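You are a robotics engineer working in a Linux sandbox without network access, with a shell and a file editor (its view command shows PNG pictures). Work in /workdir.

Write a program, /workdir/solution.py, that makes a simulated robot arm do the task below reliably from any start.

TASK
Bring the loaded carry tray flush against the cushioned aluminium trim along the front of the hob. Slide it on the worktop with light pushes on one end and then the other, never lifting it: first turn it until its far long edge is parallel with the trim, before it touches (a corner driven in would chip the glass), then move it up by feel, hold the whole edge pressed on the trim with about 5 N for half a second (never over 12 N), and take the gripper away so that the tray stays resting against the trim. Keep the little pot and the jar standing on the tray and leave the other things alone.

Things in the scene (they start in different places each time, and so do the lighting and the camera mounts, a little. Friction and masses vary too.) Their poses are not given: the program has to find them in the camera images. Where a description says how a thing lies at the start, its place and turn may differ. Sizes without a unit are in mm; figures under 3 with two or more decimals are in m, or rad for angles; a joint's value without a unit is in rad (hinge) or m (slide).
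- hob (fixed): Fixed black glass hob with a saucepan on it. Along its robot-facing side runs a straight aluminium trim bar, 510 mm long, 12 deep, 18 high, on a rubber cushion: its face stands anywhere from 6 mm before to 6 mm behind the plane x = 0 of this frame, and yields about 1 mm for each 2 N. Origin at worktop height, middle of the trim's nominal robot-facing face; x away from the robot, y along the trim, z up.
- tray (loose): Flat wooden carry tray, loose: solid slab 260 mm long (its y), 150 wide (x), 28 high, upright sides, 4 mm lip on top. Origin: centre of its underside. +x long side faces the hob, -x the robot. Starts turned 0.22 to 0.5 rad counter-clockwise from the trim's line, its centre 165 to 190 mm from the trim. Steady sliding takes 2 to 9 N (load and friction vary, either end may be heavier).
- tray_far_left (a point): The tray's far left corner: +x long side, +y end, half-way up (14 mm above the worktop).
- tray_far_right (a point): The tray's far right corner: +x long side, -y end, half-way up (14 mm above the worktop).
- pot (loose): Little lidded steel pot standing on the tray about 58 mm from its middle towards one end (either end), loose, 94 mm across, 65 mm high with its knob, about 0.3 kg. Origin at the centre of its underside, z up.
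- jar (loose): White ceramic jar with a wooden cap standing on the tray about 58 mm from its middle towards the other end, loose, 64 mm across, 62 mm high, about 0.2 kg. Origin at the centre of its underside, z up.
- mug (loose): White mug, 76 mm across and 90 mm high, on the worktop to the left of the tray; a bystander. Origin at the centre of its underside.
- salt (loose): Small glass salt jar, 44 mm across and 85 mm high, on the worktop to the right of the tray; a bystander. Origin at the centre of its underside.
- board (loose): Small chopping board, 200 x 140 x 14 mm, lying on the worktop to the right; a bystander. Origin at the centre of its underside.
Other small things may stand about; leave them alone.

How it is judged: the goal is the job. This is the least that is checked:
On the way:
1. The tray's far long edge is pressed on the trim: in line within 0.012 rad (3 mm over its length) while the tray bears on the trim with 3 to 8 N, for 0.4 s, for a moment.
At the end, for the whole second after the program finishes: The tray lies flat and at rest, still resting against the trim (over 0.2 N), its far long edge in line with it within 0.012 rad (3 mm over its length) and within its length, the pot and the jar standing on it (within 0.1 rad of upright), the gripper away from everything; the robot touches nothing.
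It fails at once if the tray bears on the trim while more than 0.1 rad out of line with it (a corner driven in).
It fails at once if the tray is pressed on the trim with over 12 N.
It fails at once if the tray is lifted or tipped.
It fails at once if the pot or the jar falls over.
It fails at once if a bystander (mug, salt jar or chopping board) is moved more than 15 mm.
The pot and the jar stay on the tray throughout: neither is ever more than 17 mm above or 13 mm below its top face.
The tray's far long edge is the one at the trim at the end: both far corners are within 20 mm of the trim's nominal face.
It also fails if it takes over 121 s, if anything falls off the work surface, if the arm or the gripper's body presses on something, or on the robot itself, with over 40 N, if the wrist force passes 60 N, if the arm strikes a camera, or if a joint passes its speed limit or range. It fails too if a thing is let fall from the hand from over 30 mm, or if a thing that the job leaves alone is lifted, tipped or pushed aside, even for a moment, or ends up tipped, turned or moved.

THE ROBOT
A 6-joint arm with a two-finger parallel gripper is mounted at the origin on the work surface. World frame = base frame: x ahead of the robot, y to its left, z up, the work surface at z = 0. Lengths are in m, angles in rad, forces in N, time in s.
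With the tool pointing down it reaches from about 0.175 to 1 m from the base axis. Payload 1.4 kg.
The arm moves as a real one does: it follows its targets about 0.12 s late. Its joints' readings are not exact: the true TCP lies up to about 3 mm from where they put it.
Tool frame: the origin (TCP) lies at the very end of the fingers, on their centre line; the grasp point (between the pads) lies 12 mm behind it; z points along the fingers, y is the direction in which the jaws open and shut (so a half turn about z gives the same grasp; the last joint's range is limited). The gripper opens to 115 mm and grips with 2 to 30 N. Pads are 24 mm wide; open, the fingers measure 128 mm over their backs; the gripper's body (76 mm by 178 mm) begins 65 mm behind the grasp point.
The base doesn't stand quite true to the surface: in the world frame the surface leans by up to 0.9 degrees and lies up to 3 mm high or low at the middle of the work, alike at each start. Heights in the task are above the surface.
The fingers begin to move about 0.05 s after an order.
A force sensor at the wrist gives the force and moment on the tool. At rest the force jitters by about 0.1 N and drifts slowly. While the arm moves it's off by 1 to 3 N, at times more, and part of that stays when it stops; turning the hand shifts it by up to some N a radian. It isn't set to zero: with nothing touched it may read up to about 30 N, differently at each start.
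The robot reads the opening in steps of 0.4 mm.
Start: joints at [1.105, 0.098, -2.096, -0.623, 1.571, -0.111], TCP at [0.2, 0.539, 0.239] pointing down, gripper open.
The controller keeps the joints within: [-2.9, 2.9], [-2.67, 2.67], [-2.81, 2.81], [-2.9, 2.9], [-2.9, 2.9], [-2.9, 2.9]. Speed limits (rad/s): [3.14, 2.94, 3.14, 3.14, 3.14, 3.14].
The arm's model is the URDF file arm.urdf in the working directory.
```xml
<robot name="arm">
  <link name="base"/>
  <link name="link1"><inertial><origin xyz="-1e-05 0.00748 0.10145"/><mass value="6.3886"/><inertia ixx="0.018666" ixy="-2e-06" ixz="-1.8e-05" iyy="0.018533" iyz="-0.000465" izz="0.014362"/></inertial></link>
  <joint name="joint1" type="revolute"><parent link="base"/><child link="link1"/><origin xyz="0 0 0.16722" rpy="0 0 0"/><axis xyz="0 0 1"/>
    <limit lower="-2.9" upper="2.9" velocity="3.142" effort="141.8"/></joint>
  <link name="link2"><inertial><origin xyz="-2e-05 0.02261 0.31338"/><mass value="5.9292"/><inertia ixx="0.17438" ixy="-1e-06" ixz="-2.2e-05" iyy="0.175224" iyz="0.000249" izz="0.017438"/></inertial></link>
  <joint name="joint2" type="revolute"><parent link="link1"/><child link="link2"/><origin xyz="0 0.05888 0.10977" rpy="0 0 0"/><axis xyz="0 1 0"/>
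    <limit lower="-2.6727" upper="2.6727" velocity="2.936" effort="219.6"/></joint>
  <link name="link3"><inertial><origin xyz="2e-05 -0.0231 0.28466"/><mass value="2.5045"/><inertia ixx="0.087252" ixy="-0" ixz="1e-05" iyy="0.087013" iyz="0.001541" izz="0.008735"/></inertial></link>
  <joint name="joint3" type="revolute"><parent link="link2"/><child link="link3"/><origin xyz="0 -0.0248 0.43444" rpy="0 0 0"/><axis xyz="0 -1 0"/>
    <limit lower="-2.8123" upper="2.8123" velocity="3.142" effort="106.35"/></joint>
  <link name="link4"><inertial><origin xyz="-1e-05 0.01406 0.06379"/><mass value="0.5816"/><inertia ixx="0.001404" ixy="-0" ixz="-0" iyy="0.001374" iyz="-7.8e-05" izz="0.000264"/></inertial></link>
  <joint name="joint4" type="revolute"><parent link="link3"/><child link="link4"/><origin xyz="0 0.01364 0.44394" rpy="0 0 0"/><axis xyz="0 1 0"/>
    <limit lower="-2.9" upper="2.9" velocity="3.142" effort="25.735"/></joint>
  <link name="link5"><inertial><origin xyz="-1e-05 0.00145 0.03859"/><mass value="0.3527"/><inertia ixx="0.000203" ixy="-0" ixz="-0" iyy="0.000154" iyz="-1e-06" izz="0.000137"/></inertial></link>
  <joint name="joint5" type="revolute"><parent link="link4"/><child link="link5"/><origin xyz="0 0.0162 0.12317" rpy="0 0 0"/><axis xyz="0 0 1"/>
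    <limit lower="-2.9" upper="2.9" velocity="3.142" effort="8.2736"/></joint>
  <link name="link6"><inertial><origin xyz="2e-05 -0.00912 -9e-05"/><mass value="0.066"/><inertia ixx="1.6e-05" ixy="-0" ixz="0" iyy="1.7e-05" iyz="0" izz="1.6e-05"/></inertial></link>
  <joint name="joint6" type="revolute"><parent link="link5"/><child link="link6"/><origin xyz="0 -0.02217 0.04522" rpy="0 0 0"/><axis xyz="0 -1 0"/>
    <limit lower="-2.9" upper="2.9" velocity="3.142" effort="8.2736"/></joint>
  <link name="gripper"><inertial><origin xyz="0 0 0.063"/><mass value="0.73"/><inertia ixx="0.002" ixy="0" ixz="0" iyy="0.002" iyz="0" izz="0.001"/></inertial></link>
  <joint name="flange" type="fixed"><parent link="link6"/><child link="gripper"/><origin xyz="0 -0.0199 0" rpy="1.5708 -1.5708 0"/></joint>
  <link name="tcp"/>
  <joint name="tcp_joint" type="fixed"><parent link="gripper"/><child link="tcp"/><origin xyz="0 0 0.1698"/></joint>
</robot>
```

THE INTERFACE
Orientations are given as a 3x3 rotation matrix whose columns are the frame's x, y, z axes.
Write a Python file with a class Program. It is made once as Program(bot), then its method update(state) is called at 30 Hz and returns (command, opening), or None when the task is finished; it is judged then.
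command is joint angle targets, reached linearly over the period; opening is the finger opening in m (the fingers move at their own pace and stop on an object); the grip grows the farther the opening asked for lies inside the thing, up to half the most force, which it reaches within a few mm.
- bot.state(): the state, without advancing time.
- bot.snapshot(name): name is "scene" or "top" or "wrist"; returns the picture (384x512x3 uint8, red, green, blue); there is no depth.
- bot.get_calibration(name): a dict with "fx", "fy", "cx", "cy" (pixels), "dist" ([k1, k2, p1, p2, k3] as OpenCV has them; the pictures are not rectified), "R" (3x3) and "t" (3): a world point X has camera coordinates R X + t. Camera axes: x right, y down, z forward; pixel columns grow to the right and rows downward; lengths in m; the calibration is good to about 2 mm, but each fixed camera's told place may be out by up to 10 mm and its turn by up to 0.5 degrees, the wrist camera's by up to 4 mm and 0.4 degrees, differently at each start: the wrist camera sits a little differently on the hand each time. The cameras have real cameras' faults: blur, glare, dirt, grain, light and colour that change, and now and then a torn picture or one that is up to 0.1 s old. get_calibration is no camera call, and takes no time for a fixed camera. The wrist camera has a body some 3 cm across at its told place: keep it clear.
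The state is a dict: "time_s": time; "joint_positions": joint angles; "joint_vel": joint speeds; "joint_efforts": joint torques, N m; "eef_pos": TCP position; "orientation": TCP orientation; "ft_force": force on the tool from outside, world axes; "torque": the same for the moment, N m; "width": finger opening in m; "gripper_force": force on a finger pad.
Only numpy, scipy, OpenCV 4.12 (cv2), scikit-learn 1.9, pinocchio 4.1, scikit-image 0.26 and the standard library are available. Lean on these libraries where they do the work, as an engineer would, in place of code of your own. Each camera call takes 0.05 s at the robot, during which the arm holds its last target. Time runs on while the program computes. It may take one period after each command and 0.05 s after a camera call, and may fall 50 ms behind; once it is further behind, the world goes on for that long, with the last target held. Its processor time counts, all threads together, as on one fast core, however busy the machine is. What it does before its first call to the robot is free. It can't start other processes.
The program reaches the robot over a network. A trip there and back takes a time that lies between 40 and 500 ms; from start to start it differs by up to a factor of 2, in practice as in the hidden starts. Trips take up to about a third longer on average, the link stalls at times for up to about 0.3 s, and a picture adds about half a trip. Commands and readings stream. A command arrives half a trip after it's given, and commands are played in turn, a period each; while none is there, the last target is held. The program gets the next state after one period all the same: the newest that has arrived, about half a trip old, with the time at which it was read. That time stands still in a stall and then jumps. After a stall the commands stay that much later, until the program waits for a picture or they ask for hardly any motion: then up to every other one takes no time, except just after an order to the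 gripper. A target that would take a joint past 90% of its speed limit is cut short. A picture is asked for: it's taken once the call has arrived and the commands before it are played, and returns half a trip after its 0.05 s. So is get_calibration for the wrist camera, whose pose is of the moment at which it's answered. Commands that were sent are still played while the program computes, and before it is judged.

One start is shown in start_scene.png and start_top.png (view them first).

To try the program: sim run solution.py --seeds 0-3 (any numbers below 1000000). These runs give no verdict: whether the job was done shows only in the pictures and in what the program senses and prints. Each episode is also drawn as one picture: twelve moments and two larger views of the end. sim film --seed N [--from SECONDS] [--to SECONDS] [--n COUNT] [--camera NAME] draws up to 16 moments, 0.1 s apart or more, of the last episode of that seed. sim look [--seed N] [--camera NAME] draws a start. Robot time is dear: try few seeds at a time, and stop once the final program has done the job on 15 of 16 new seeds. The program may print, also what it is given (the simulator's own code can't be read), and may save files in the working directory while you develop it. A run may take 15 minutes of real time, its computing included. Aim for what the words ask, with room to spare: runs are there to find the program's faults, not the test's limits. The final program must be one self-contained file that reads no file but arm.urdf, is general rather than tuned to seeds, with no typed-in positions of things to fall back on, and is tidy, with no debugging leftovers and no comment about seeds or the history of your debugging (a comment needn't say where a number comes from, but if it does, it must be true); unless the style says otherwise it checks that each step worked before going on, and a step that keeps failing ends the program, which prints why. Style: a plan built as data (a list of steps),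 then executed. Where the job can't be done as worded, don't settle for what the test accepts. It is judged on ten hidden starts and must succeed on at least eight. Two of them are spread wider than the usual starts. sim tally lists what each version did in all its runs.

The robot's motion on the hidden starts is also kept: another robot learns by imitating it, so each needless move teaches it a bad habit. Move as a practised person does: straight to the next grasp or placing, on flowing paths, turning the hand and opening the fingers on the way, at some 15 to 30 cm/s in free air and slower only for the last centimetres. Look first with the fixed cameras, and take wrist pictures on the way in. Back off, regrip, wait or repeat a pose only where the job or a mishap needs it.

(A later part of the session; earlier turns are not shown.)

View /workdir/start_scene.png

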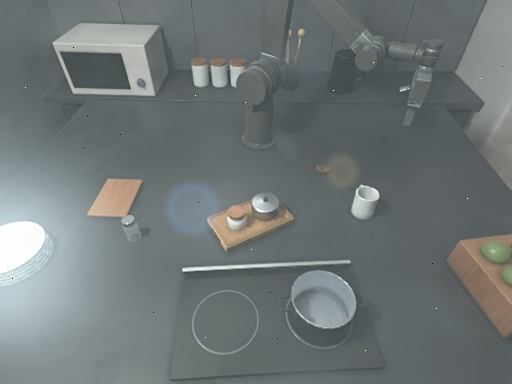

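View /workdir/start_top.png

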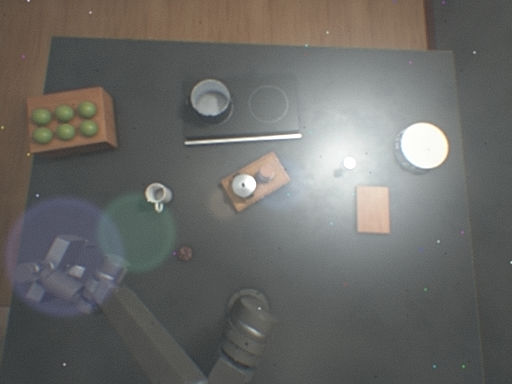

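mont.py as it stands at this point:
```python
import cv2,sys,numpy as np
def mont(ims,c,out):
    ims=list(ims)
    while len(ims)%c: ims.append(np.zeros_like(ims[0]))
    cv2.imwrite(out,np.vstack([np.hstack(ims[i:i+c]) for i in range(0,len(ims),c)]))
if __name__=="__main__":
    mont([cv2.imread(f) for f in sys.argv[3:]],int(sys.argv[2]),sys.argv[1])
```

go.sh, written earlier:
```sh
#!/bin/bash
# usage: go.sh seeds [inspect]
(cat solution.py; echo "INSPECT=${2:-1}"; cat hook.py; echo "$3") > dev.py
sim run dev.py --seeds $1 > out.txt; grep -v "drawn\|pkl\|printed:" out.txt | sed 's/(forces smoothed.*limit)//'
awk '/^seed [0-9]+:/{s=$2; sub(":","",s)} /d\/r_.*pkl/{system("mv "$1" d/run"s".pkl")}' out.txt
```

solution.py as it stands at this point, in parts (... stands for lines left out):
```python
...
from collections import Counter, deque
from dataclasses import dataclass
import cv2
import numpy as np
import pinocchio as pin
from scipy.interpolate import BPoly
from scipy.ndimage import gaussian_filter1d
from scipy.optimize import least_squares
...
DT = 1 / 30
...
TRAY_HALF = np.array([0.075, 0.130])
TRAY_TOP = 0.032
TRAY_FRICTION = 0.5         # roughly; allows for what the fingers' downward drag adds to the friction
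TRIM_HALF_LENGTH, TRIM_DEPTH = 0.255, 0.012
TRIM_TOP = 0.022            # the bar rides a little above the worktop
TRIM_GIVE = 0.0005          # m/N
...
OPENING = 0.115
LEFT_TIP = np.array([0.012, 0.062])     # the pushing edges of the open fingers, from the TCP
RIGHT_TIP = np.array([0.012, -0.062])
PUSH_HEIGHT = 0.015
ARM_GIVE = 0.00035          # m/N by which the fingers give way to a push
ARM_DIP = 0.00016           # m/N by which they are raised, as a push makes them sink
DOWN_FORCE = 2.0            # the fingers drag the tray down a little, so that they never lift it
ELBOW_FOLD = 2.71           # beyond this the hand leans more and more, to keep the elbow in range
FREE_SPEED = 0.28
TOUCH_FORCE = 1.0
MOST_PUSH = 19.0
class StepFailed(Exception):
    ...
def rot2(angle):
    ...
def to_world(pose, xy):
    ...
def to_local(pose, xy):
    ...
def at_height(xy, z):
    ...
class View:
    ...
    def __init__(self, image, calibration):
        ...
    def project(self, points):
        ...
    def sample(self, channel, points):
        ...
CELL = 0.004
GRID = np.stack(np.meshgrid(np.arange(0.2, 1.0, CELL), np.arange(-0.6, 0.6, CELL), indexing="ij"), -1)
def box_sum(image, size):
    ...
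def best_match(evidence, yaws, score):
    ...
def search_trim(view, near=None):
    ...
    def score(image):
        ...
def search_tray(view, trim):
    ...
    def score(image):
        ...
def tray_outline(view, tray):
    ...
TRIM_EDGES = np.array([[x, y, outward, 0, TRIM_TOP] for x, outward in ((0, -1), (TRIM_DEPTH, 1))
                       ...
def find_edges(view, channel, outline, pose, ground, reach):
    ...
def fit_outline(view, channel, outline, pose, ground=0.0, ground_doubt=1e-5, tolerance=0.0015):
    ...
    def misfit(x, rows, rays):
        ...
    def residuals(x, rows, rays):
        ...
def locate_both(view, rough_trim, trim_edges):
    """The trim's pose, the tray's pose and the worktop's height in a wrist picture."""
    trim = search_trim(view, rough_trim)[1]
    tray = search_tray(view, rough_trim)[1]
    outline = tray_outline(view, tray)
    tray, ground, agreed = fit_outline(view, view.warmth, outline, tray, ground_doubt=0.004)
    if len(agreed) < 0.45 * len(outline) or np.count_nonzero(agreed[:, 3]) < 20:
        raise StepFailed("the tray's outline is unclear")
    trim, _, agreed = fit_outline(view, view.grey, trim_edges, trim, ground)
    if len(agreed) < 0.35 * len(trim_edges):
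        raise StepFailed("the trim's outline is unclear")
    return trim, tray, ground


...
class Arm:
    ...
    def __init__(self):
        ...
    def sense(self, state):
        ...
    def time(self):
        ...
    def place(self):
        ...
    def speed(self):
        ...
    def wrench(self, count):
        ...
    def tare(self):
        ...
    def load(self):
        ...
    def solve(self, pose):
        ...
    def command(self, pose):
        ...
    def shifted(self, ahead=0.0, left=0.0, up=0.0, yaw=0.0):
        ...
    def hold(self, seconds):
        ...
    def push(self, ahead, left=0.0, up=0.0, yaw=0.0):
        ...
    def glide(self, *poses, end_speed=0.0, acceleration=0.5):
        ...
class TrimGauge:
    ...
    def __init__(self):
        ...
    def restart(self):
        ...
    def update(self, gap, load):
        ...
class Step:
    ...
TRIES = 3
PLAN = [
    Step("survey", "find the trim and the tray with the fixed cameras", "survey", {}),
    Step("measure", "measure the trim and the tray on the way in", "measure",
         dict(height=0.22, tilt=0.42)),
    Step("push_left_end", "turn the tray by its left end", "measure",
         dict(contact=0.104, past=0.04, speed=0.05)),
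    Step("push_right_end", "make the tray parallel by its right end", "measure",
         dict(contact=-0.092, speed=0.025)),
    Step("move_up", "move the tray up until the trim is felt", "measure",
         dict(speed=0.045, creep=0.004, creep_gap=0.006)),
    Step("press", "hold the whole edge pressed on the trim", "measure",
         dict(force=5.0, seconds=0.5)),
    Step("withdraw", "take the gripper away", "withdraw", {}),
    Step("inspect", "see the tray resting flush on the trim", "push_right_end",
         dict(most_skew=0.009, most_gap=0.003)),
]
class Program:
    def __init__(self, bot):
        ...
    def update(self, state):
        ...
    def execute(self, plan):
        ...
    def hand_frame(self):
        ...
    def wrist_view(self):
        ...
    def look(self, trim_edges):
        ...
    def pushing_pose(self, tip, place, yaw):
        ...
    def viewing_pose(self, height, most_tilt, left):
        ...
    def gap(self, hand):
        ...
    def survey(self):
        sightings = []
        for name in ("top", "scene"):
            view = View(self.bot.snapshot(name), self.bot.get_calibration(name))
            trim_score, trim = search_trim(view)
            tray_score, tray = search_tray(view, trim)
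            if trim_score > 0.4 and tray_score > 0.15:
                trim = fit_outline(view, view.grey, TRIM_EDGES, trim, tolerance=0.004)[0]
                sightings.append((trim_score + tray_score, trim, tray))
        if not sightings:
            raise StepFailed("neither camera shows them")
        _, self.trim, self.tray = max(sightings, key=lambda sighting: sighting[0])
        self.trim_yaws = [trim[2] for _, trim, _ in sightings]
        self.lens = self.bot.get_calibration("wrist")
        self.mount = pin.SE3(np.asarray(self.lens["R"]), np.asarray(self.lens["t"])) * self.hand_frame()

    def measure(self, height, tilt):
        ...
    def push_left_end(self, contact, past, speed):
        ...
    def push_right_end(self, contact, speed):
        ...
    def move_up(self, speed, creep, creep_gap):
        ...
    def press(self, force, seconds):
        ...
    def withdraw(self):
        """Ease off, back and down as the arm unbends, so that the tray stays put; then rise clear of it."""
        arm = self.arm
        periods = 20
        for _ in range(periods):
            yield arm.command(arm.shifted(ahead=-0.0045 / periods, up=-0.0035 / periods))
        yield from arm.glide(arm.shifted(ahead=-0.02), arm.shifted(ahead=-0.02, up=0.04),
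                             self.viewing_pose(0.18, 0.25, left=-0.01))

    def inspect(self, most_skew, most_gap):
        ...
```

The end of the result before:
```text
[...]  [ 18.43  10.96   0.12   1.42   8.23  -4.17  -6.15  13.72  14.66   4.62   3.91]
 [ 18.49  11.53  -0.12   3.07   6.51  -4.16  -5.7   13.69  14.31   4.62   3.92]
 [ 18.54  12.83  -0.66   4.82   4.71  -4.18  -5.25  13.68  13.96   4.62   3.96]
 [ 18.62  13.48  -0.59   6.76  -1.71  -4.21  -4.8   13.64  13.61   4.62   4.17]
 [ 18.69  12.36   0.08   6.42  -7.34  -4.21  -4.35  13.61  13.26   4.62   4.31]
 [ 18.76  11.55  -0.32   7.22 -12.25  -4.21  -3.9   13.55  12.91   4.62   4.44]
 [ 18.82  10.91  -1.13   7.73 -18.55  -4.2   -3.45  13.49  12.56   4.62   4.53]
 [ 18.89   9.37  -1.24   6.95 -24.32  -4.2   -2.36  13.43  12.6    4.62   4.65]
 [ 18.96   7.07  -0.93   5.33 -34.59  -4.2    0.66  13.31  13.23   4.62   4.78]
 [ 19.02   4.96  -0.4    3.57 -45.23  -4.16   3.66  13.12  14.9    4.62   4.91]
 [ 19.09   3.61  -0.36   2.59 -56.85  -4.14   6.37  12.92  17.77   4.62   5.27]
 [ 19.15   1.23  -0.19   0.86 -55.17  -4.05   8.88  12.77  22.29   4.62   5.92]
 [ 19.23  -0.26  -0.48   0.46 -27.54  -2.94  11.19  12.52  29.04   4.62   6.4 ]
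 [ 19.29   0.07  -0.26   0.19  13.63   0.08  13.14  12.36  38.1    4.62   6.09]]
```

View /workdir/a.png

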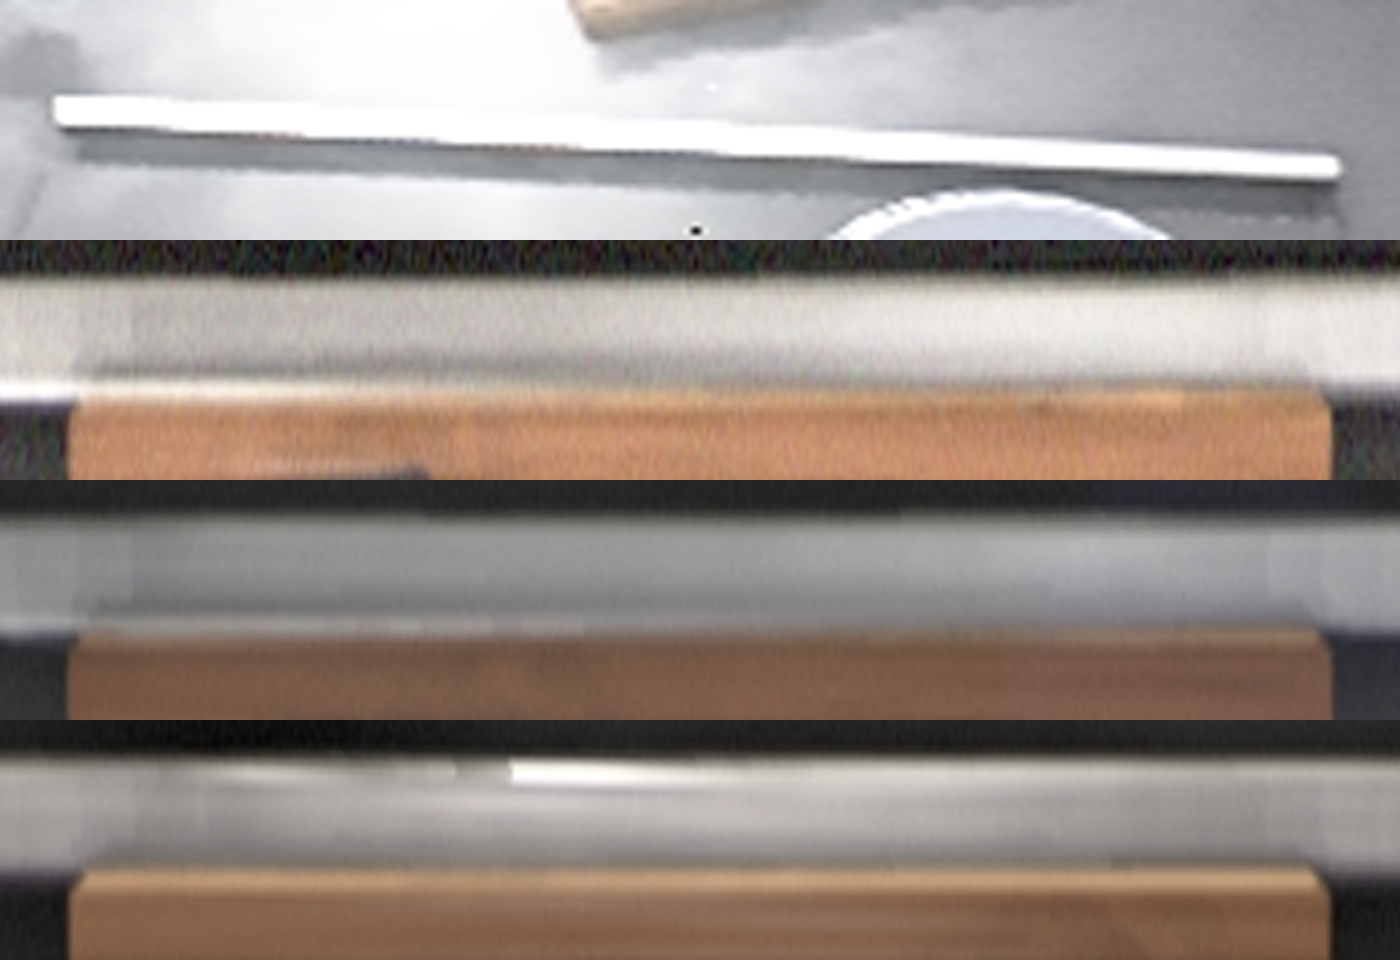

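```bash
cd /workdir; (cat e0.py; cat <<'E'
rep("trim_score > 0.4 and","trim_score > 0.25 and")
rep("ahead=-0.0045 / periods, up=-0.0035 / periods","ahead=-0.005 / periods, up=-0.0035 / periods")
rep("    if len(agreed) < 0.45 * len(outline) or np.count_nonzero(agreed[:, 3]) < 20:","    if len(agreed) < 0.45 * len(outline) or np.count_nonzero(agreed[:, 3]) < 20 or abs(ground) > 0.012:")
open('solution.py','w').write(s)
E
) > edit.py; python3 edit.py; sed -n '1,48p;195,$p' solution.py; awk 'length>120' solution.py
```

```text
"""Slide the loaded tray flush against the hob's trim.

The open hand pushes on the tray's near side, and either finger serves as a stop for the other.
The left finger turns the tray by its left end, the right finger squares it by its right end,
and both move it up until the force rises above the sliding friction. See PLAN for the steps.
"""
from collections import Counter, deque
from dataclasses import dataclass

import cv2
import numpy as np
import pinocchio as pin
from scipy.interpolate import BPoly
from scipy.ndimage import gaussian_filter1d
from scipy.optimize import least_squares

cv2.setNumThreads(1)

DT = 1 / 30

# Things. A planar pose is (x, y, yaw); the trim's lies in the middle of its robot-facing face.
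TRAY_HALF = np.array([0.075, 0.130])
TRAY_TOP = 0.032
TRAY_FRICTION = 0.5         # roughly; allows for what the fingers' downward drag adds to the friction
TRIM_HALF_LENGTH, TRIM_DEPTH = 0.255, 0.012
TRIM_TOP = 0.022            # the bar rides a little above the worktop
TRIM_GIVE = 0.0005          # m/N

# Hand. A hand pose is (x, y, z, yaw, tilt); with a positive tilt the fingers point ahead.
OPENING = 0.115
LEFT_TIP = np.array([0.012, 0.062])     # the pushing edges of the open fingers, from the TCP
RIGHT_TIP = np.array([0.012, -0.062])
PUSH_HEIGHT = 0.015
ARM_GIVE = 0.00035          # m/N by which the fingers give way to a push
ARM_DIP = 0.00016           # m/N by which they are raised, as a push makes them sink
DOWN_FORCE = 2.0            # the fingers drag the tray down a little, so that they never lift it
ELBOW_FOLD = 2.71           # beyond this the hand leans more and more, to keep the elbow in range
FREE_SPEED = 0.28
TOUCH_FORCE = 1.0
MOST_PUSH = 19.0


class StepFailed(Exception):
    """A step did not do what it should; it may be tried again."""


# ---------------------------------------------------------------- geometry

        hits = view.eye + rays * ((rows[:, 4] + x[3] - view.eye[2]) / rays[:, 2])[:, None]
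        return np.sum((to_local(x, hits[:, :2]) - rows[:, :2]) * rows[:, 2:4], axis=1)

    def residuals(x, rows, rays):
        return np.append(misfit(x, rows, rays) / (tolerance / 2), (x - prior) / [0.03, 0.03, 0.2, ground_doubt])

    x = prior = np.append(pose, ground)
    for reach, loss in ((0.014, "soft_l1"), (0.008, "soft_l1"), (0.005, "cauchy")):
        points, usable = find_edges(view, channel, outline, x, x[3], reach)
        found = outline[usable], points[usable] - view.eye
        x = least_squares(residuals, x, args=found, loss=loss, x_scale=0.01, ftol=1e-5, max_nfev=30).x
    return x[:3], x[3], found[0][np.abs(misfit(x, *found)) < tolerance]


def locate_both(view, rough_trim, trim_edges):
    """The trim's pose, the tray's pose and the worktop's height in a wrist picture."""
    trim = search_trim(view, rough_trim)[1]
    tray = search_tray(view, rough_trim)[1]
    outline = tray_outline(view, tray)
    tray, ground, agreed = fit_outline(view, view.warmth, outline, tray, ground_doubt=0.004)
    if len(agreed) < 0.45 * len(outline) or np.count_nonzero(agreed[:, 3]) < 20 or abs(ground) > 0.012:
        raise StepFailed("the tray's outline is unclear")
    trim, _, agreed = fit_outline(view, view.grey, trim_edges, trim, ground)
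    if len(agreed) < 0.35 * len(trim_edges):
        raise StepFailed("the trim's outline is unclear")
    return trim, tray, ground


# ---------------------------------------------------------------- arm

class Arm:
    """Turns hand poses into joint commands and keeps the recent readings."""

    def __init__(self):
        self.model = pin.buildModelFromUrdf("arm.urdf")
        self.data = self.model.createData()
        self.tcp = self.model.getFrameId("tcp")
        self.q = self.pose = None           # as last commanded
        self.readings = deque(maxlen=30)    # time, position, force, moment about z
        self.zero = np.zeros(4)
        self.stale = 0                      # periods without a new reading
        self.braced = 0.0                   # the push whose dip has been made up for

    def sense(self, state):
        if self.q is None:
            self.q = np.array(state["joint_positions"])
            ahead = np.asarray(state["orientation"])[:, 0]
            self.pose = np.array([*state["eef_pos"], np.arctan2(ahead[1], ahead[0]), np.arcsin(ahead[2])])
        self.stale += 1
        if not self.readings or state["time_s"] > self.time:
            self.readings.append([state["time_s"], *state["eef_pos"], *state["ft_force"], state["torque"][2]])
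            self.stale = 0

    @property
    def time(self):
        return self.readings[-1][0]

    @property
    def place(self):
        return np.array(self.readings[-1][1:3])

    @property
    def speed(self):
        change = np.subtract(self.readings[-1], self.readings[-4])
        return np.linalg.norm(change[1:3]) / change[0]

    def wrench(self, count):
        return np.array(self.readings)[-count:, 4:].mean(axis=0)

    def tare(self):
        self.zero = self.wrench(8)

    def load(self):
        """What the fingertips exert: force ahead, left and down, and clockwise moment about their middle."""
        wrench = self.zero - self.wrench(4)
        push, left = wrench[:2] @ rot2(self.pose[3])
        return np.array([push, left, -wrench[2], LEFT_TIP[0] * left - wrench[3]])

    def solve(self, pose):
        """Joint angles for a hand pose, and by how much the hand leans to keep the elbow in range."""
        q, lean = self.q.copy(), 0.0
        for _ in range(30):
            turn = pin.rpy.rpyToMatrix(np.pi, lean - pose[4], pose[3])
            pin.framesForwardKinematics(self.model, self.data, q)
            error = pin.log(self.data.oMf[self.tcp].actInv(pin.SE3(turn, np.array(pose[:3])))).vector
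            q += np.linalg.solve(pin.computeFrameJacobian(self.model, self.data, q, self.tcp), error)
            excess = max(0.0, abs(q[2]) - ELBOW_FOLD)
            change = (60 * excess ** 2 - lean) / (1 + 70 * excess)
            lean += change
            if np.linalg.norm(error) + abs(change) < 1e-5:
                break
        return q, lean

    def command(self, pose):
        q, lean = self.solve(pose)
        if lean > 0.45 or np.any(np.abs(q) > self.model.upperPositionLimit - 0.01):
            raise StepFailed("the pose is out of the arm's reach")
        self.q, self.pose = q, np.array(pose, float)
        return q, OPENING

    def shifted(self, ahead=0.0, left=0.0, up=0.0, yaw=0.0):
        return self.pose + [*(rot2(self.pose[3]) @ [ahead, left]), up, yaw, 0]

    def hold(self, seconds):
        for _ in range(round(seconds / DT)):
            yield self.q, OPENING

    def push(self, ahead, left=0.0, up=0.0, yaw=0.0):
        """One period of pushing at these speeds, adapting the height to keep the drag near DOWN_FORCE."""
        while self.stale > 3:
            yield self.q, OPENING
        push, _, down, _ = self.load()
        net = push - TRAY_FRICTION * down
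        if net > MOST_PUSH or abs(down) > 1.5 * MOST_PUSH:
            raise StepFailed(f"something is in the way ({push:.0f} N ahead, {down:.0f} N down)")
        more = 0.3 * max(0.0, net - self.braced)
        self.braced += more
        if down > DOWN_FORCE:
            up += ARM_DIP * more / DT
        if push > TOUCH_FORCE:
            up += (0.00006 + 0.002 * ahead) * (down - DOWN_FORCE)
        yield self.command(self.shifted(*(DT * np.array([ahead, left, up, yaw]))))

    def glide(self, *poses, end_speed=0.0, acceleration=0.5):
        """Follow the Bezier curve with these control poses, slowing for bends and for the end."""
        self.braced = 0.0
        curve = BPoly(np.array([self.pose, *poses])[:, None], [0, 1])
        u = (1 - np.cos(np.linspace(0, np.pi, 150))) / 2
        chords = np.diff(curve(u), axis=0) * [1, 1, 1, 0.15, 0.15]
        steps = np.linalg.norm(chords, axis=1) + 1e-12
        bend = np.linalg.norm(np.diff(chords / steps[:, None], axis=0), axis=1) / steps[1:] + 1e-9
        limit = np.array([0, *np.minimum(FREE_SPEED ** 2, acceleration / 2 / bend), end_speed ** 2])
        length = np.append(0, np.cumsum(steps))
        speed = np.sqrt(np.min(limit + 2 * acceleration * np.abs(length - length[:, None]), axis=1))
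        times = np.append(0, np.cumsum(2 * steps / (speed[1:] + speed[:-1])))
        for t in np.linspace(0, times[-1], int(times[-1] / DT) + 2)[1:]:
            yield self.command(curve(np.interp(t, times, u)))


class TrimGauge:
    """Tells the load on the trim from the tray's sliding friction, which it learns on the way.

    Friction is only known while the tray advances, so the force is only updated as it does.
    """

    def __init__(self):
        self.sliding = None             # fingertip load of the freely sliding tray
        self.restart()

    def restart(self):
        self.trace = deque(maxlen=150)  # gap and fingertip load before the trim is met
        self.least_gap = np.inf
        self.force = self.moment = 0.0

    def update(self, gap, load):
        advance, self.least_gap = self.least_gap - gap, min(gap, self.least_gap)
        if advance > 0.00005 and load[0] > TOUCH_FORCE > self.force:
            self.trace.append([gap, *load])
            trace = np.array(self.trace)
            behind = trace[:, 0] - gap
            window = (behind > 0.001) & (behind < 0.006)
            if behind[0] > 0.004 and window.any():
                self.sliding = np.median(trace[window, 1:], axis=0)
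        if self.sliding is not None and gap < 0.02:
            push, left, down, moment = load - self.sliding
            felt = push - TRAY_FRICTION * down
            self.force += np.clip(advance / 0.00015, 0, 1) * (felt - self.force)
            self.force = max(self.force, felt - 0.3)
            middle = self.sliding[3] / self.sliding[0]      # where a push slides the tray without turning it
            self.moment = moment - push * middle + left * TRAY_HALF[0]


# ---------------------------------------------------------------- the job

@dataclass(frozen=True)
class Step:
    action: str         # the method of Program that does it
    purpose: str
    retry_from: str     # the step to go back to when it fails
    settings: dict


TRIES = 3
PLAN = [
    Step("survey", "find the trim and the tray with the fixed cameras", "survey", {}),
    Step("measure", "measure the trim and the tray on the way in", "measure",
         dict(height=0.22, tilt=0.42)),
    Step("push_left_end", "turn the tray by its left end", "measure",
         dict(contact=0.104, past=0.04, speed=0.05)),
    Step("push_right_end", "make the tray parallel by its right end", "measure",
         dict(contact=-0.092, speed=0.025)),
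    Step("move_up", "move the tray up until the trim is felt", "measure",
         dict(speed=0.045, creep=0.004, creep_gap=0.006)),
    Step("press", "hold the whole edge pressed on the trim", "measure",
         dict(force=5.0, seconds=0.5)),
    Step("withdraw", "take the gripper away", "withdraw", {}),
    Step("inspect", "see the tray resting flush on the trim", "push_right_end",
         dict(most_skew=0.009, most_gap=0.003)),
]


class Program:
    def __init__(self, bot):
        self.bot = bot
        self.arm = Arm()
        self.gauge = TrimGauge()
        self.trim = self.tray = None
        self.trim_yaws = []             # as the fixed cameras see it
        self.ground = 0.0               # the worktop's height, as the wrist camera sees it
        self.lens = self.mount = None   # of the wrist camera
        self.commands = self.execute(PLAN)

    def update(self, state):
        self.arm.sense(state)
        return next(self.commands, None)

    def execute(self, plan):
        actions = [step.action for step in plan]
        failures = Counter()
        index = 0
        while index < len(plan):
            step = plan[index]
            try:
                yield from getattr(self, step.action)(**step.settings) or ()
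                index += 1
            except StepFailed as reason:
                failures[step.action] += 1
                print(f"Could not {step.purpose}: {reason}.")
                if self.arm.pose[2] < TRAY_TOP:
                    yield from self.withdraw()
                if failures[step.action] == TRIES:
                    print(f"Giving up after {TRIES} tries.")
                    return
                index = actions.index(step.retry_from)
        print("Done.")

    # ------------------------------------------------------------ helpers

    def hand_frame(self):
        state = self.bot.state()
        return pin.SE3(np.asarray(state["orientation"]), np.asarray(state["eef_pos"]))

    def wrist_view(self):
        image = self.bot.snapshot("wrist")
        camera = self.mount * self.hand_frame().inverse()
        return View(image, {**self.lens, "R": camera.rotation.copy(), "t": camera.translation.copy()})

    def look(self, trim_edges):
        """Locate trim, tray and worktop with the wrist camera; if that fails, once more from a bit aside."""
        yield from self.arm.hold(0.2)
        try:
            return locate_both(self.wrist_view(), self.trim, trim_edges)
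        except StepFailed as reason:
            print(f"Looking again: {reason}.")
        yield from self.arm.glide(self.arm.shifted(ahead=0.02, left=-0.05))
        yield from self.arm.hold(0.2)
        return locate_both(self.wrist_view(), self.trim, trim_edges)

    def pushing_pose(self, tip, place, yaw):
        """The hand pose that puts a fingertip at a place. The seen ground height is only half trusted."""
        return np.array([*(place - rot2(yaw) @ tip), self.ground / 2 + PUSH_HEIGHT, yaw, 0])

    def viewing_pose(self, height, most_tilt, left):
        """A hand pose, `left` of the tray's middle, with the trim near the top of the wrist picture."""
        eye = self.mount.inverse().translation
        along = to_local(self.trim, self.tray[:2])[1] + left
        for tilt in np.arange(most_tilt, 0, -0.03):
            ahead, up = rot2(tilt) @ [eye[0], -eye[2]]
            standoff = ahead + (height + up - TRIM_TOP) * np.tan(tilt + 0.19)
            pose = np.array([*to_world(self.trim, [-standoff, along]), height, self.trim[2], tilt])
            if abs(self.arm.solve(pose)[0][2]) < ELBOW_FOLD:
                break
        return pose

    def gap(self, hand):
        """Room between the trim and a tray that lies against the fingers of a hand at this place."""
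        return -to_local(self.trim, hand[:2])[0] - LEFT_TIP[0] - 2 * TRAY_HALF[0]

    # ------------------------------------------------------------ steps

    def survey(self):
        sightings = []
        for name in ("top", "scene"):
            view = View(self.bot.snapshot(name), self.bot.get_calibration(name))
            trim_score, trim = search_trim(view)
            tray_score, tray = search_tray(view, trim)
            if trim_score > 0.25 and tray_score > 0.15:
                trim = fit_outline(view, view.grey, TRIM_EDGES, trim, tolerance=0.004)[0]
                sightings.append((trim_score + tray_score, trim, tray))
        if not sightings:
            raise StepFailed("neither camera shows them")
        _, self.trim, self.tray = max(sightings, key=lambda sighting: sighting[0])
        self.trim_yaws = [trim[2] for _, trim, _ in sightings]
        self.lens = self.bot.get_calibration("wrist")
        self.mount = pin.SE3(np.asarray(self.lens["R"]), np.asarray(self.lens["t"])) * self.hand_frame()

    def measure(self, height, tilt):
        yield from self.arm.glide(self.viewing_pose(height, tilt, left=0.04))
        self.trim, self.tray, self.ground = yield from self.look(TRIM_EDGES)
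        seen = self.trim[2]
        self.trim[2] = np.mean([seen, seen, *(yaw for yaw in self.trim_yaws if abs(yaw - seen) < 0.025)])

    def push_left_end(self, contact, past, speed):
        """Swing the left end on with the left finger until the right one, just past parallel, takes the load."""
        arm = self.arm
        if self.tray[2] < self.trim[2] + 0.02:
            return
        yaw = self.trim[2] - past
        touch = to_world(self.tray, [-TRAY_HALF[0], contact])
        spoke = touch - to_world(self.tray, [0.015, -contact])     # the tray pivots near its other end
        radius = np.linalg.norm(spoke)
        heading = rot2(-np.pi / 2) @ spoke / radius
        arc = radius * (self.tray[2] - yaw)
        done = -0.015
        start = self.pushing_pose(LEFT_TIP, touch + done * heading, yaw)
        behind = self.pushing_pose(LEFT_TIP, touch - 0.035 * heading, yaw)
        yield from arm.glide(behind + [0, 0, 0.08, 0, 0], behind + [0, 0, 0.01, 0, 0], behind, start,
                             end_speed=speed)
        while True:
            if (arm.place - start[:2]) @ heading < 0.005 or done < 0:
                arm.tare()
            pace = np.clip(2 * (arc - done), 0.018, speed)
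            done += pace * DT
            yield from arm.push(*(pace * rot2(-np.clip(done, 0, arc) / radius - yaw) @ heading))
            push, _, _, moment = arm.load()
            if done > arc / 2 and push > TOUCH_FORCE and moment < 0:
                break
            if done > 1.3 * arc + 0.03 or self.gap(arm.pose) < 0.008:
                raise StepFailed("the tray did not come round to the right finger")
        self.tray = np.array([*to_world(arm.pose[[0, 1, 3]], LEFT_TIP + [TRAY_HALF[0], -contact]), yaw])

    def push_right_end(self, contact, speed):
        """Bring the right end on with the right finger until the left one, in line with the trim, bears too."""
        arm = self.arm
        start, behind = (
            self.pushing_pose(RIGHT_TIP, to_world(self.tray, [-TRAY_HALF[0] - room, contact]), self.trim[2])
            for room in (0.010, 0.022))
        if arm.pose[2] < TRAY_TOP:
            way = [arm.shifted(ahead=-0.02)]
        else:
            way = [behind + [0, 0, 0.1, 0, 0], behind + [0, 0, 0.01, 0, 0]]
        skew = abs(self.tray[2] - self.trim[2])
        at_trim = self.gap(start) < 0.018
        if at_trim and (skew > 0.06 or self.gauge.sliding is None):
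            raise StepFailed("it is already too near the trim")
        yield from arm.glide(*way, behind, start, end_speed=0 if at_trim else speed)
        if at_trim:     # a second press: what skew is left is taken out there
            yield from arm.hold(0.6)
            arm.tare()
            return
        right_bore = 0
        while self.gap(arm.pose) > max(0.004, self.gap(start) - 0.04 - 0.13 * skew):
            if self.gap(arm.place) > self.gap(start) - 0.003:
                arm.tare()
            yield from arm.push(min(speed, self.gap(arm.pose)))
            push, _, _, moment = arm.load()
            if push > TOUCH_FORCE:
                left_share = (moment / push - RIGHT_TIP[1]) / (LEFT_TIP[1] - RIGHT_TIP[1])
                right_bore += left_share < 0.88
                if right_bore >= 4 and left_share > 0.35:
                    return
        raise StepFailed("the tray did not come to lie against both fingers")

    def move_up(self, speed, creep, creep_gap):
        """Push with both fingers, slowing to a creep before the trim, until the force rises above the friction."""
        arm, gauge = self.arm, self.gauge
        gauge.restart()
        pace = arm.speed
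        while gauge.force < TOUCH_FORCE:
            if self.gap(arm.place) < -0.015:
                raise StepFailed("the trim is not where it was seen")
            pace = np.clip(min(pace + 0.03 * DT, creep + 1.5 * (self.gap(arm.pose) - creep_gap)), creep, speed)
            yield from arm.push(pace)
            gauge.update(self.gap(arm.place), arm.load())

    def press(self, force, seconds):
        """Build up the force, swivelling the tray about its far edge until the load is in the middle; hold."""
        arm, gauge = self.arm, self.gauge
        for _ in range(6):  # rise in advance by the dip that the force will cause
            yield from arm.push(0, up=ARM_DIP * (force - TOUCH_FORCE) / (6 * DT))
            gauge.update(self.gap(arm.place), arm.load())
        began = good_since = arm.time
        coasting = True     # on commands that were under way when the trim was felt
        while arm.time < good_since + seconds:
            gauge.update(self.gap(arm.place), arm.load())
            if gauge.force > 1.6 * force or arm.time > began + 12:
                raise StepFailed(f"the force came to {gauge.force:.1f} N")
            coasting = coasting and arm.speed > 0.002
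            lack = max(0.0, force - gauge.force)
            lopsided = abs(gauge.moment) > 0.04 * force and arm.time < began + 6
            if lack > 0.5 or lopsided:
                good_since = arm.time
            swivel = 0.01 * gauge.moment
            ahead = 0 if coasting else (TRIM_GIVE + ARM_GIVE) * lack
            yield from arm.push(ahead, left=-0.17 * swivel, yaw=swivel)
        self.trim[2] = arm.pose[3]
        print(f"Pressed with {gauge.force:.1f} N on top of {gauge.sliding[0]:.1f} N of friction.")

    def withdraw(self):
        """Ease off, back and down as the arm unbends, so that the tray stays put; then rise clear of it."""
        arm = self.arm
        periods = 20
        for _ in range(periods):
            yield arm.command(arm.shifted(ahead=-0.005 / periods, up=-0.0035 / periods))
        yield from arm.glide(arm.shifted(ahead=-0.02), arm.shifted(ahead=-0.02, up=0.04),
                             self.viewing_pose(0.18, 0.25, left=-0.01))

    def inspect(self, most_skew, most_gap):
        rear_edge = TRIM_EDGES[TRIM_EDGES[:, 2] > 0]    # the tray hides the front one
        trim, self.tray, _ = yield from self.look(rear_edge)
        skew, gap = self.tray[2] - trim[2], -to_local(trim, self.tray[:2])[0] - TRAY_HALF[0]
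        print(f"The tray is seen {skew:.4f} rad out of line and {1000 * gap:.1f} mm from the trim.")
        if abs(skew) > most_skew or gap > most_gap:
            self.trim[2] -= skew
            raise StepFailed("it is not flush")
```

```bash
cd /workdir; sim run solution.py --seeds 1000-1007 > f1.txt; grep -v "drawn\|printed:" f1.txt | sed 's/(forces smoothed.*limit)//'
```

```text
seed 1000: ran (21.02 s, 0.27 s of it while the program computed)
  peaks : {'wrist_N': 13.57, 'joint_speed': 0.32}
    Pressed with 4.7 N on top of 6.0 N of friction.
    The tray is seen -0.0008 rad out of line and 0.8 mm from the trim.
    Done.
seed 1001: ran (21.43 s, 0.28 s of it while the program computed)
  peaks : {'wrist_N': 13.55, 'joint_speed': 0.36}
    Pressed with 4.8 N on top of 5.2 N of friction.
    The tray is seen -0.0009 rad out of line and 0.1 mm from the trim.
    Done.
seed 1002: ran (23.9 s, 0.28 s of it while the program computed)
  peaks : {'wrist_N': 16.83, 'joint_speed': 0.34}
    Pressed with 5.1 N on top of 7.0 N of friction.
    The tray is seen 0.0036 rad out of line and 1.4 mm from the trim.
    Done.
seed 1003: ran (22.72 s, 0.28 s of it while the program computed)
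  peaks : {'wrist_N': 17.43, 'joint_speed': 0.33}
    Pressed with 5.2 N on top of 6.9 N of friction.
    The tray is seen 0.0041 rad out of line and -0.0 mm from the trim.
    Done.
seed 1004: ran (23.37 s, 0.25 s of it while the program computed)
  peaks : {'wrist_N': 19.55, 'joint_speed': 0.28}
    Pressed with 4.6 N on top of 7.7 N of friction.
    The tray is seen 0.0011 rad out of line and 0.4 mm from the trim.
    Done.
seed 1005: ran (20.67 s, 0.24 s of it while the program computed)
  peaks : {'wrist_N': 17.13, 'joint_speed': 0.35}
    Pressed with 4.7 N on top of 7.7 N of friction.
    The tray is seen 0.0068 rad out of line and 0.5 mm from the trim.
    Done.
seed 1006: ran (21.0 s, 0.26 s of it while the program computed)
  peaks : {'wrist_N': 16.95, 'joint_speed': 0.26}
    Pressed with 4.7 N on top of 7.5 N of friction.
    The tray is seen 0.0014 rad out of line and 0.4 mm from the trim.
    Done.
seed 1007: ran (22.13 s, 0.26 s of it while the program computed)
  peaks : {'wrist_N': 18.97, 'joint_speed': 0.32}
    Pressed with 5.4 N on top of 7.3 N of friction.
    The tray is seen 0.0045 rad out of line and 0.4 mm from the trim.
    Done.
8 run
```

```bash
cd /workdir; sim run solution.py --seeds 1008-1015 > f2.txt; grep -v "drawn\|printed:" f2.txt | sed 's/(forces smoothed.*limit)//'; python3 - $(cat f1.txt f2.txt | grep drawn | sort | awk '{print $NF}') <<'E'
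import sys,cv2
from mont import mont
I=[cv2.imread(f) for f in sys.argv[1:]]
mont([cv2.resize(i[675:1000,:600],None,fx=.8,fy=.8,interpolation=cv2.INTER_AREA) for i in I],4,'a.png')
mont([cv2.resize(cv2.absdiff(i[:225,:300],i[450:675,900:]),None,fx=1.3,fy=1.3)*2 for i in I],4,'b.png')
cv2.imwrite('c.png',I[5])
E
```

View /workdir/a.png

View /workdir/b.png

View /workdir/c.png

```text
seed 1008: ran (21.49 s, 0.26 s of it while the program computed)
  peaks : {'wrist_N': 20.17, 'joint_speed': 0.35}
    Pressed with 4.6 N on top of 7.9 N of friction.
    The tray is seen 0.0011 rad out of line and 0.0 mm from the trim.
    Done.
seed 1009: ran (22.1 s, 0.25 s of it while the program computed)
  peaks : {'wrist_N': 15.58, 'joint_speed': 0.34}
    Pressed with 4.7 N on top of 5.9 N of friction.
    The tray is seen 0.0010 rad out of line and -0.0 mm from the trim.
    Done.
seed 1010: ran (21.28 s, 0.28 s of it while the program computed)
  peaks : {'wrist_N': 17.66, 'joint_speed': 0.36}
    Pressed with 4.7 N on top of 7.7 N of friction.
    The tray is seen 0.0008 rad out of line and 0.5 mm from the trim.
    Done.
seed 1011: ran (22.25 s, 0.25 s of it while the program computed)
  peaks : {'wrist_N': 15.53, 'joint_speed': 0.27}
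    Pressed with 4.8 N on top of 5.2 N of friction.
    The tray is seen 0.0005 rad out of line and 0.2 mm from the trim.
    Done.
seed 1012: ran (22.25 s, 0.27 s of it while the program computed)
  peaks : {'wrist_N': 19.56, 'joint_speed': 0.28}
    Pressed with 5.0 N on top of 7.1 N of friction.
    The tray is seen 0.0020 rad out of line and 0.1 mm from the trim.
    Done.
seed 1013: ran (23.03 s, 0.28 s of it while the program computed)
  peaks : {'wrist_N': 16.51, 'joint_speed': 0.33}
    Pressed with 5.2 N on top of 6.2 N of friction.
    The tray is seen 0.0019 rad out of line and 0.9 mm from the trim.
    Done.
seed 1014: ran (21.98 s, 0.28 s of it while the program computed)
  peaks : {'wrist_N': 14.37, 'joint_speed': 0.28}
    Pressed with 4.9 N on top of 5.8 N of friction.
    The tray is seen 0.0040 rad out of line and 0.3 mm from the trim.
    Done.
seed 1015: ran (24.63 s, 0.26 s of it while the program computed)
  peaks : {'wrist_N': 17.66, 'joint_speed': 0.34}
    Pressed with 5.3 N on top of 7.8 N of friction.
    The tray is seen 0.0015 rad out of line and 0.3 mm from the trim.
    Done.
8 run
```

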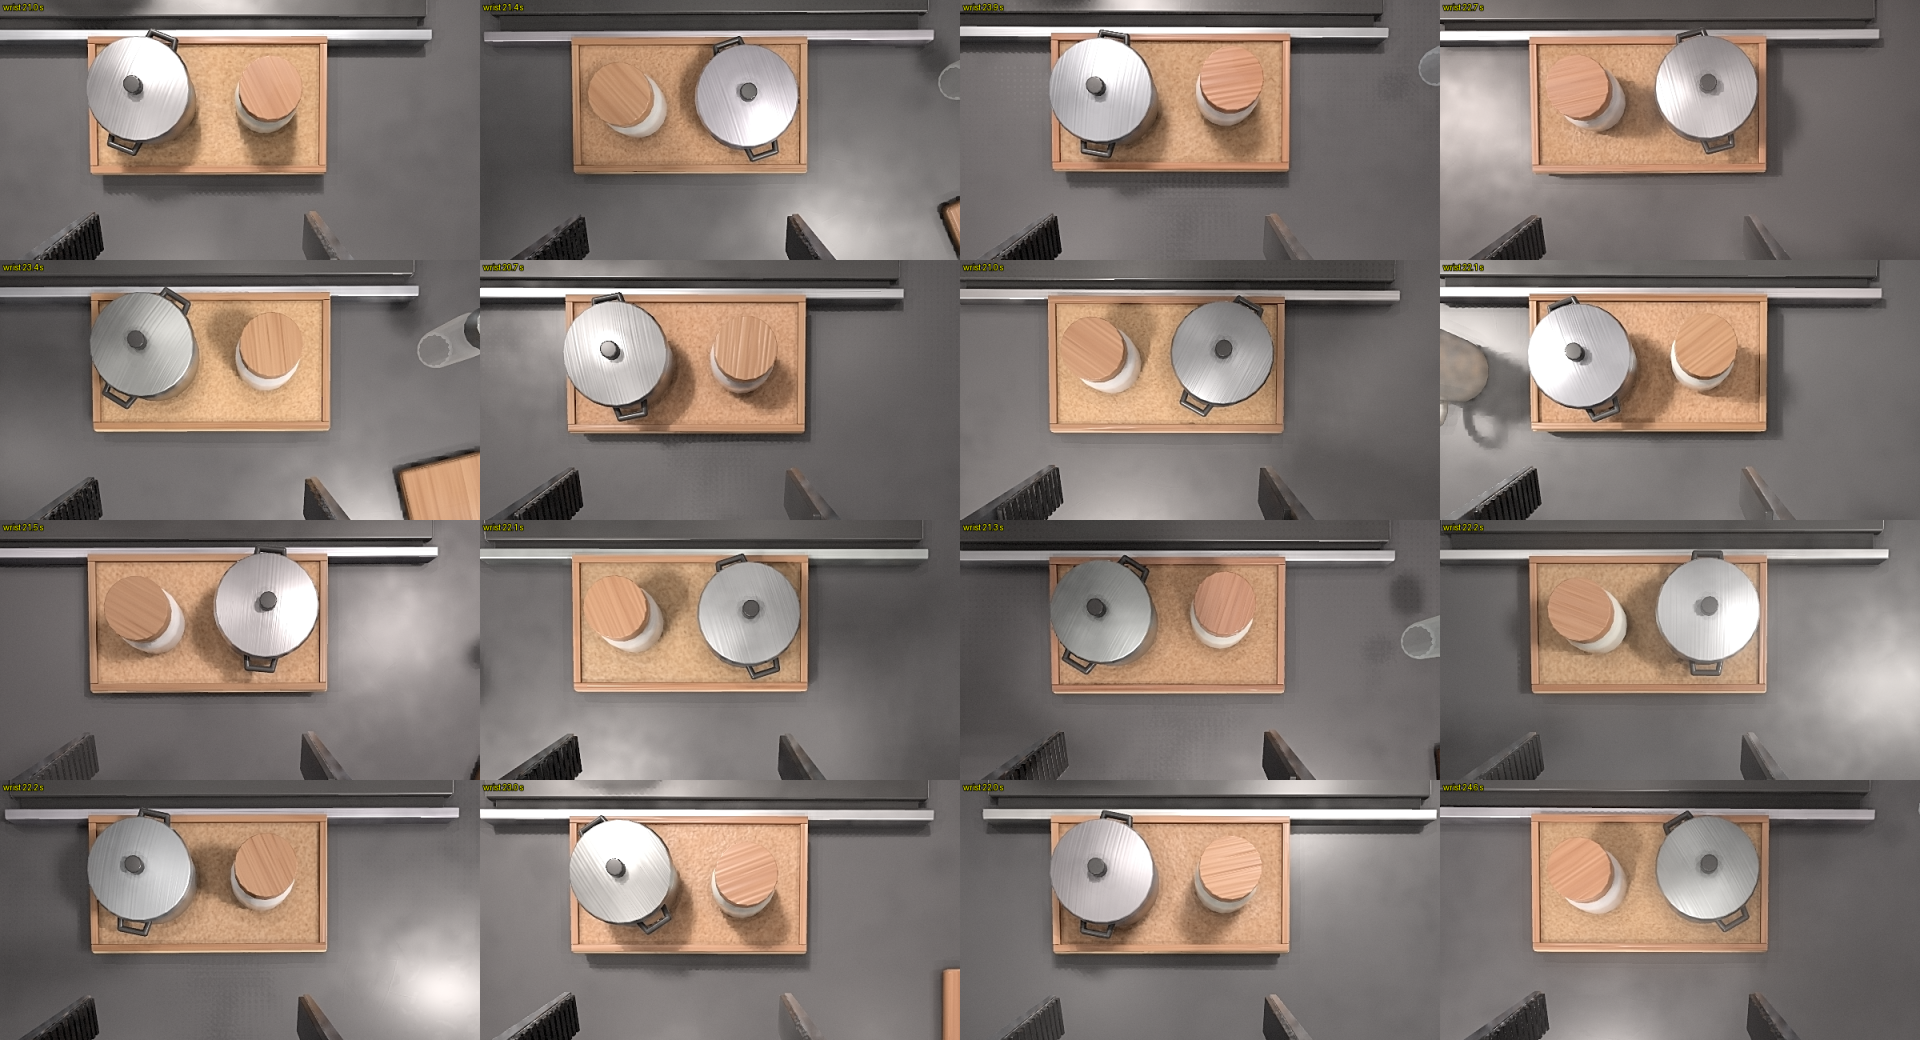

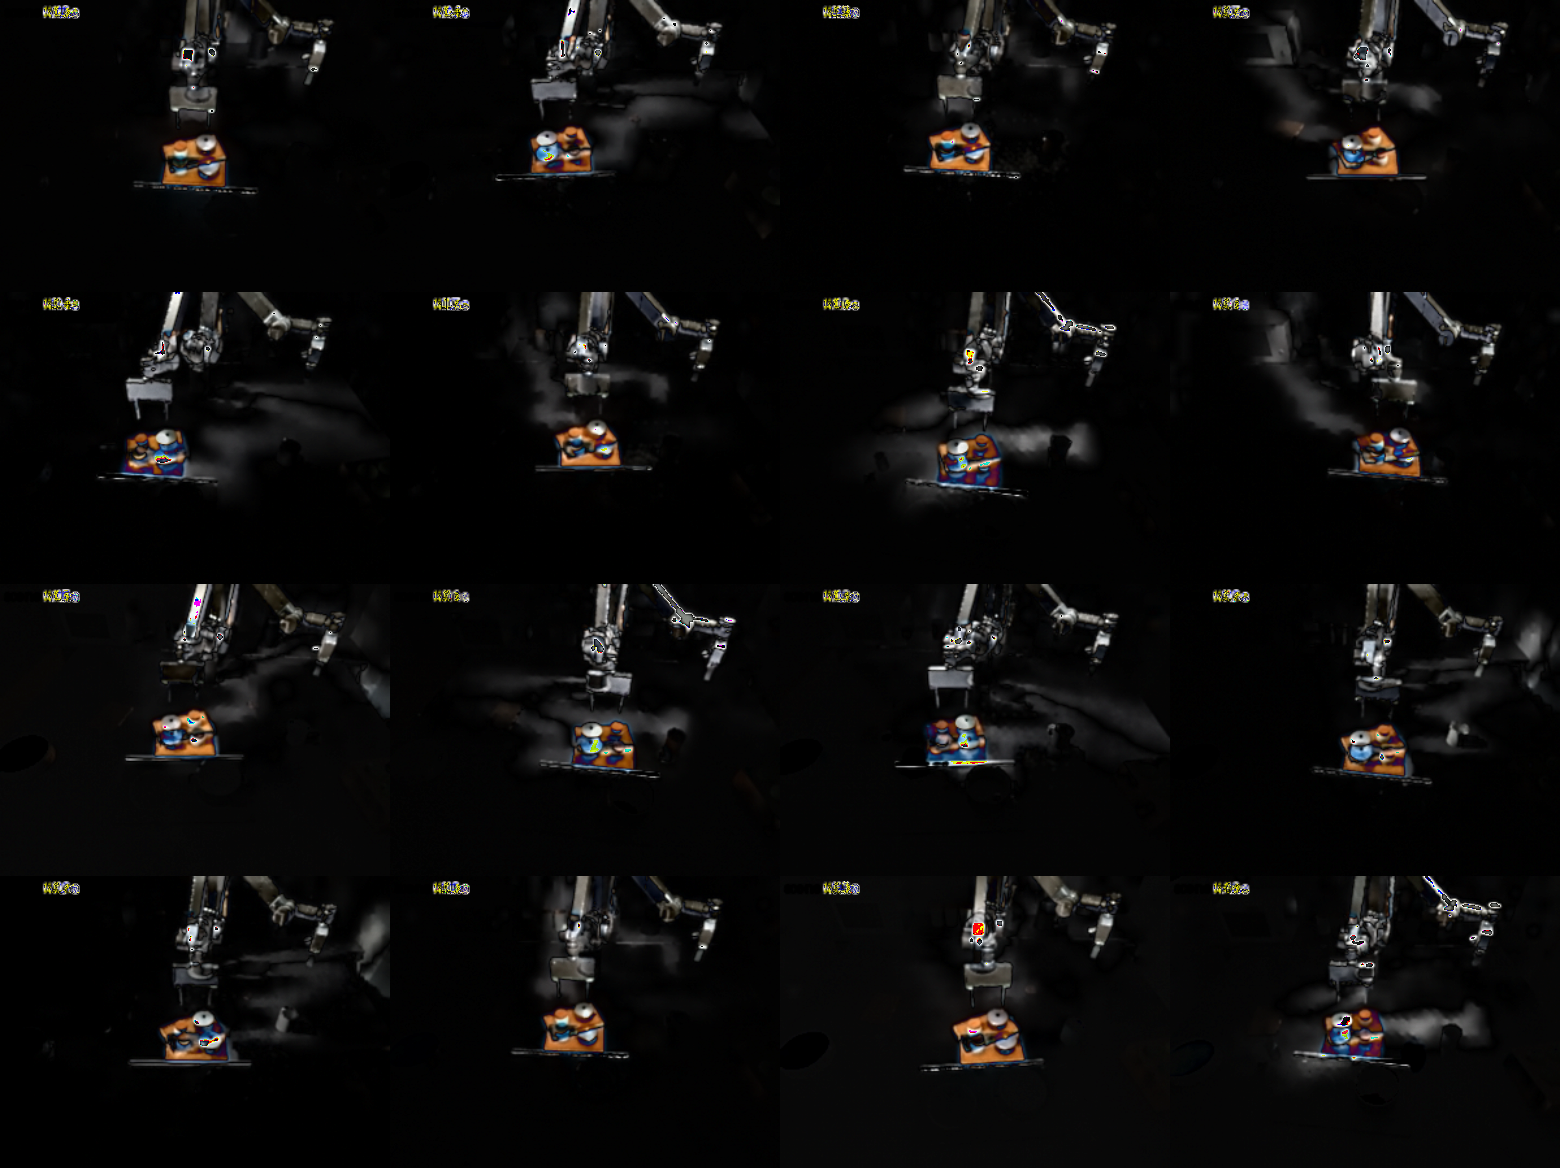

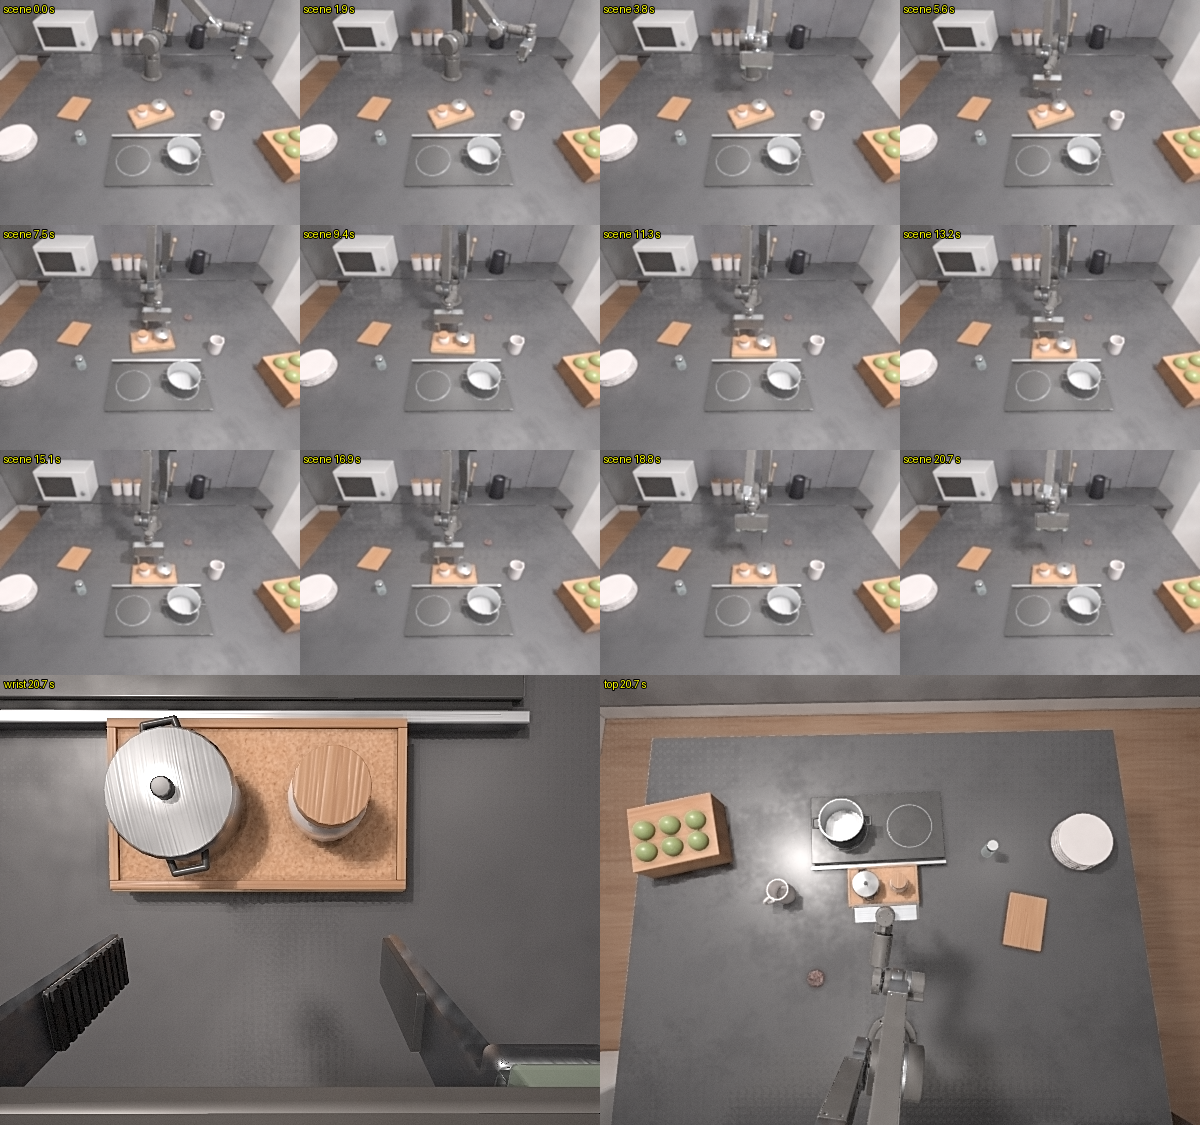

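```bash
cd /workdir; sim tally | tail -4; mkdir -p dev; mv d a.png b.png c.png *.txt go.sh $(ls *.py | grep -v '^solution.py$') dev/; rm -rf __pycache__; ls; grep -n -i "seed\|debug\|pickle" solution.py
```

```text
version 16, dev.py: 1 runs, on seeds 18; peak wrist force 20 N, highest fall 0 mm, largest shift of a thing to be left alone 0 mm
version 17, dev.py: 1 runs, on seeds 14; peak wrist force 20 N, highest fall 0 mm, largest shift of a thing to be left alone 0 mm
version 18, dev.py: 5 runs, on seeds 504,506,522,525,528; peak wrist force 17 N, highest fall 0 mm, largest shift of a thing to be left alone 0 mm
version 19, solution.py as it stands: 16 runs, on seeds 1000-1015; peak wrist force 20 N, highest fall 0 mm, largest shift of a thing to be left alone 0 mm
arm.urdf
dev
pics
solution.py
start_scene.png
start_top.png
```

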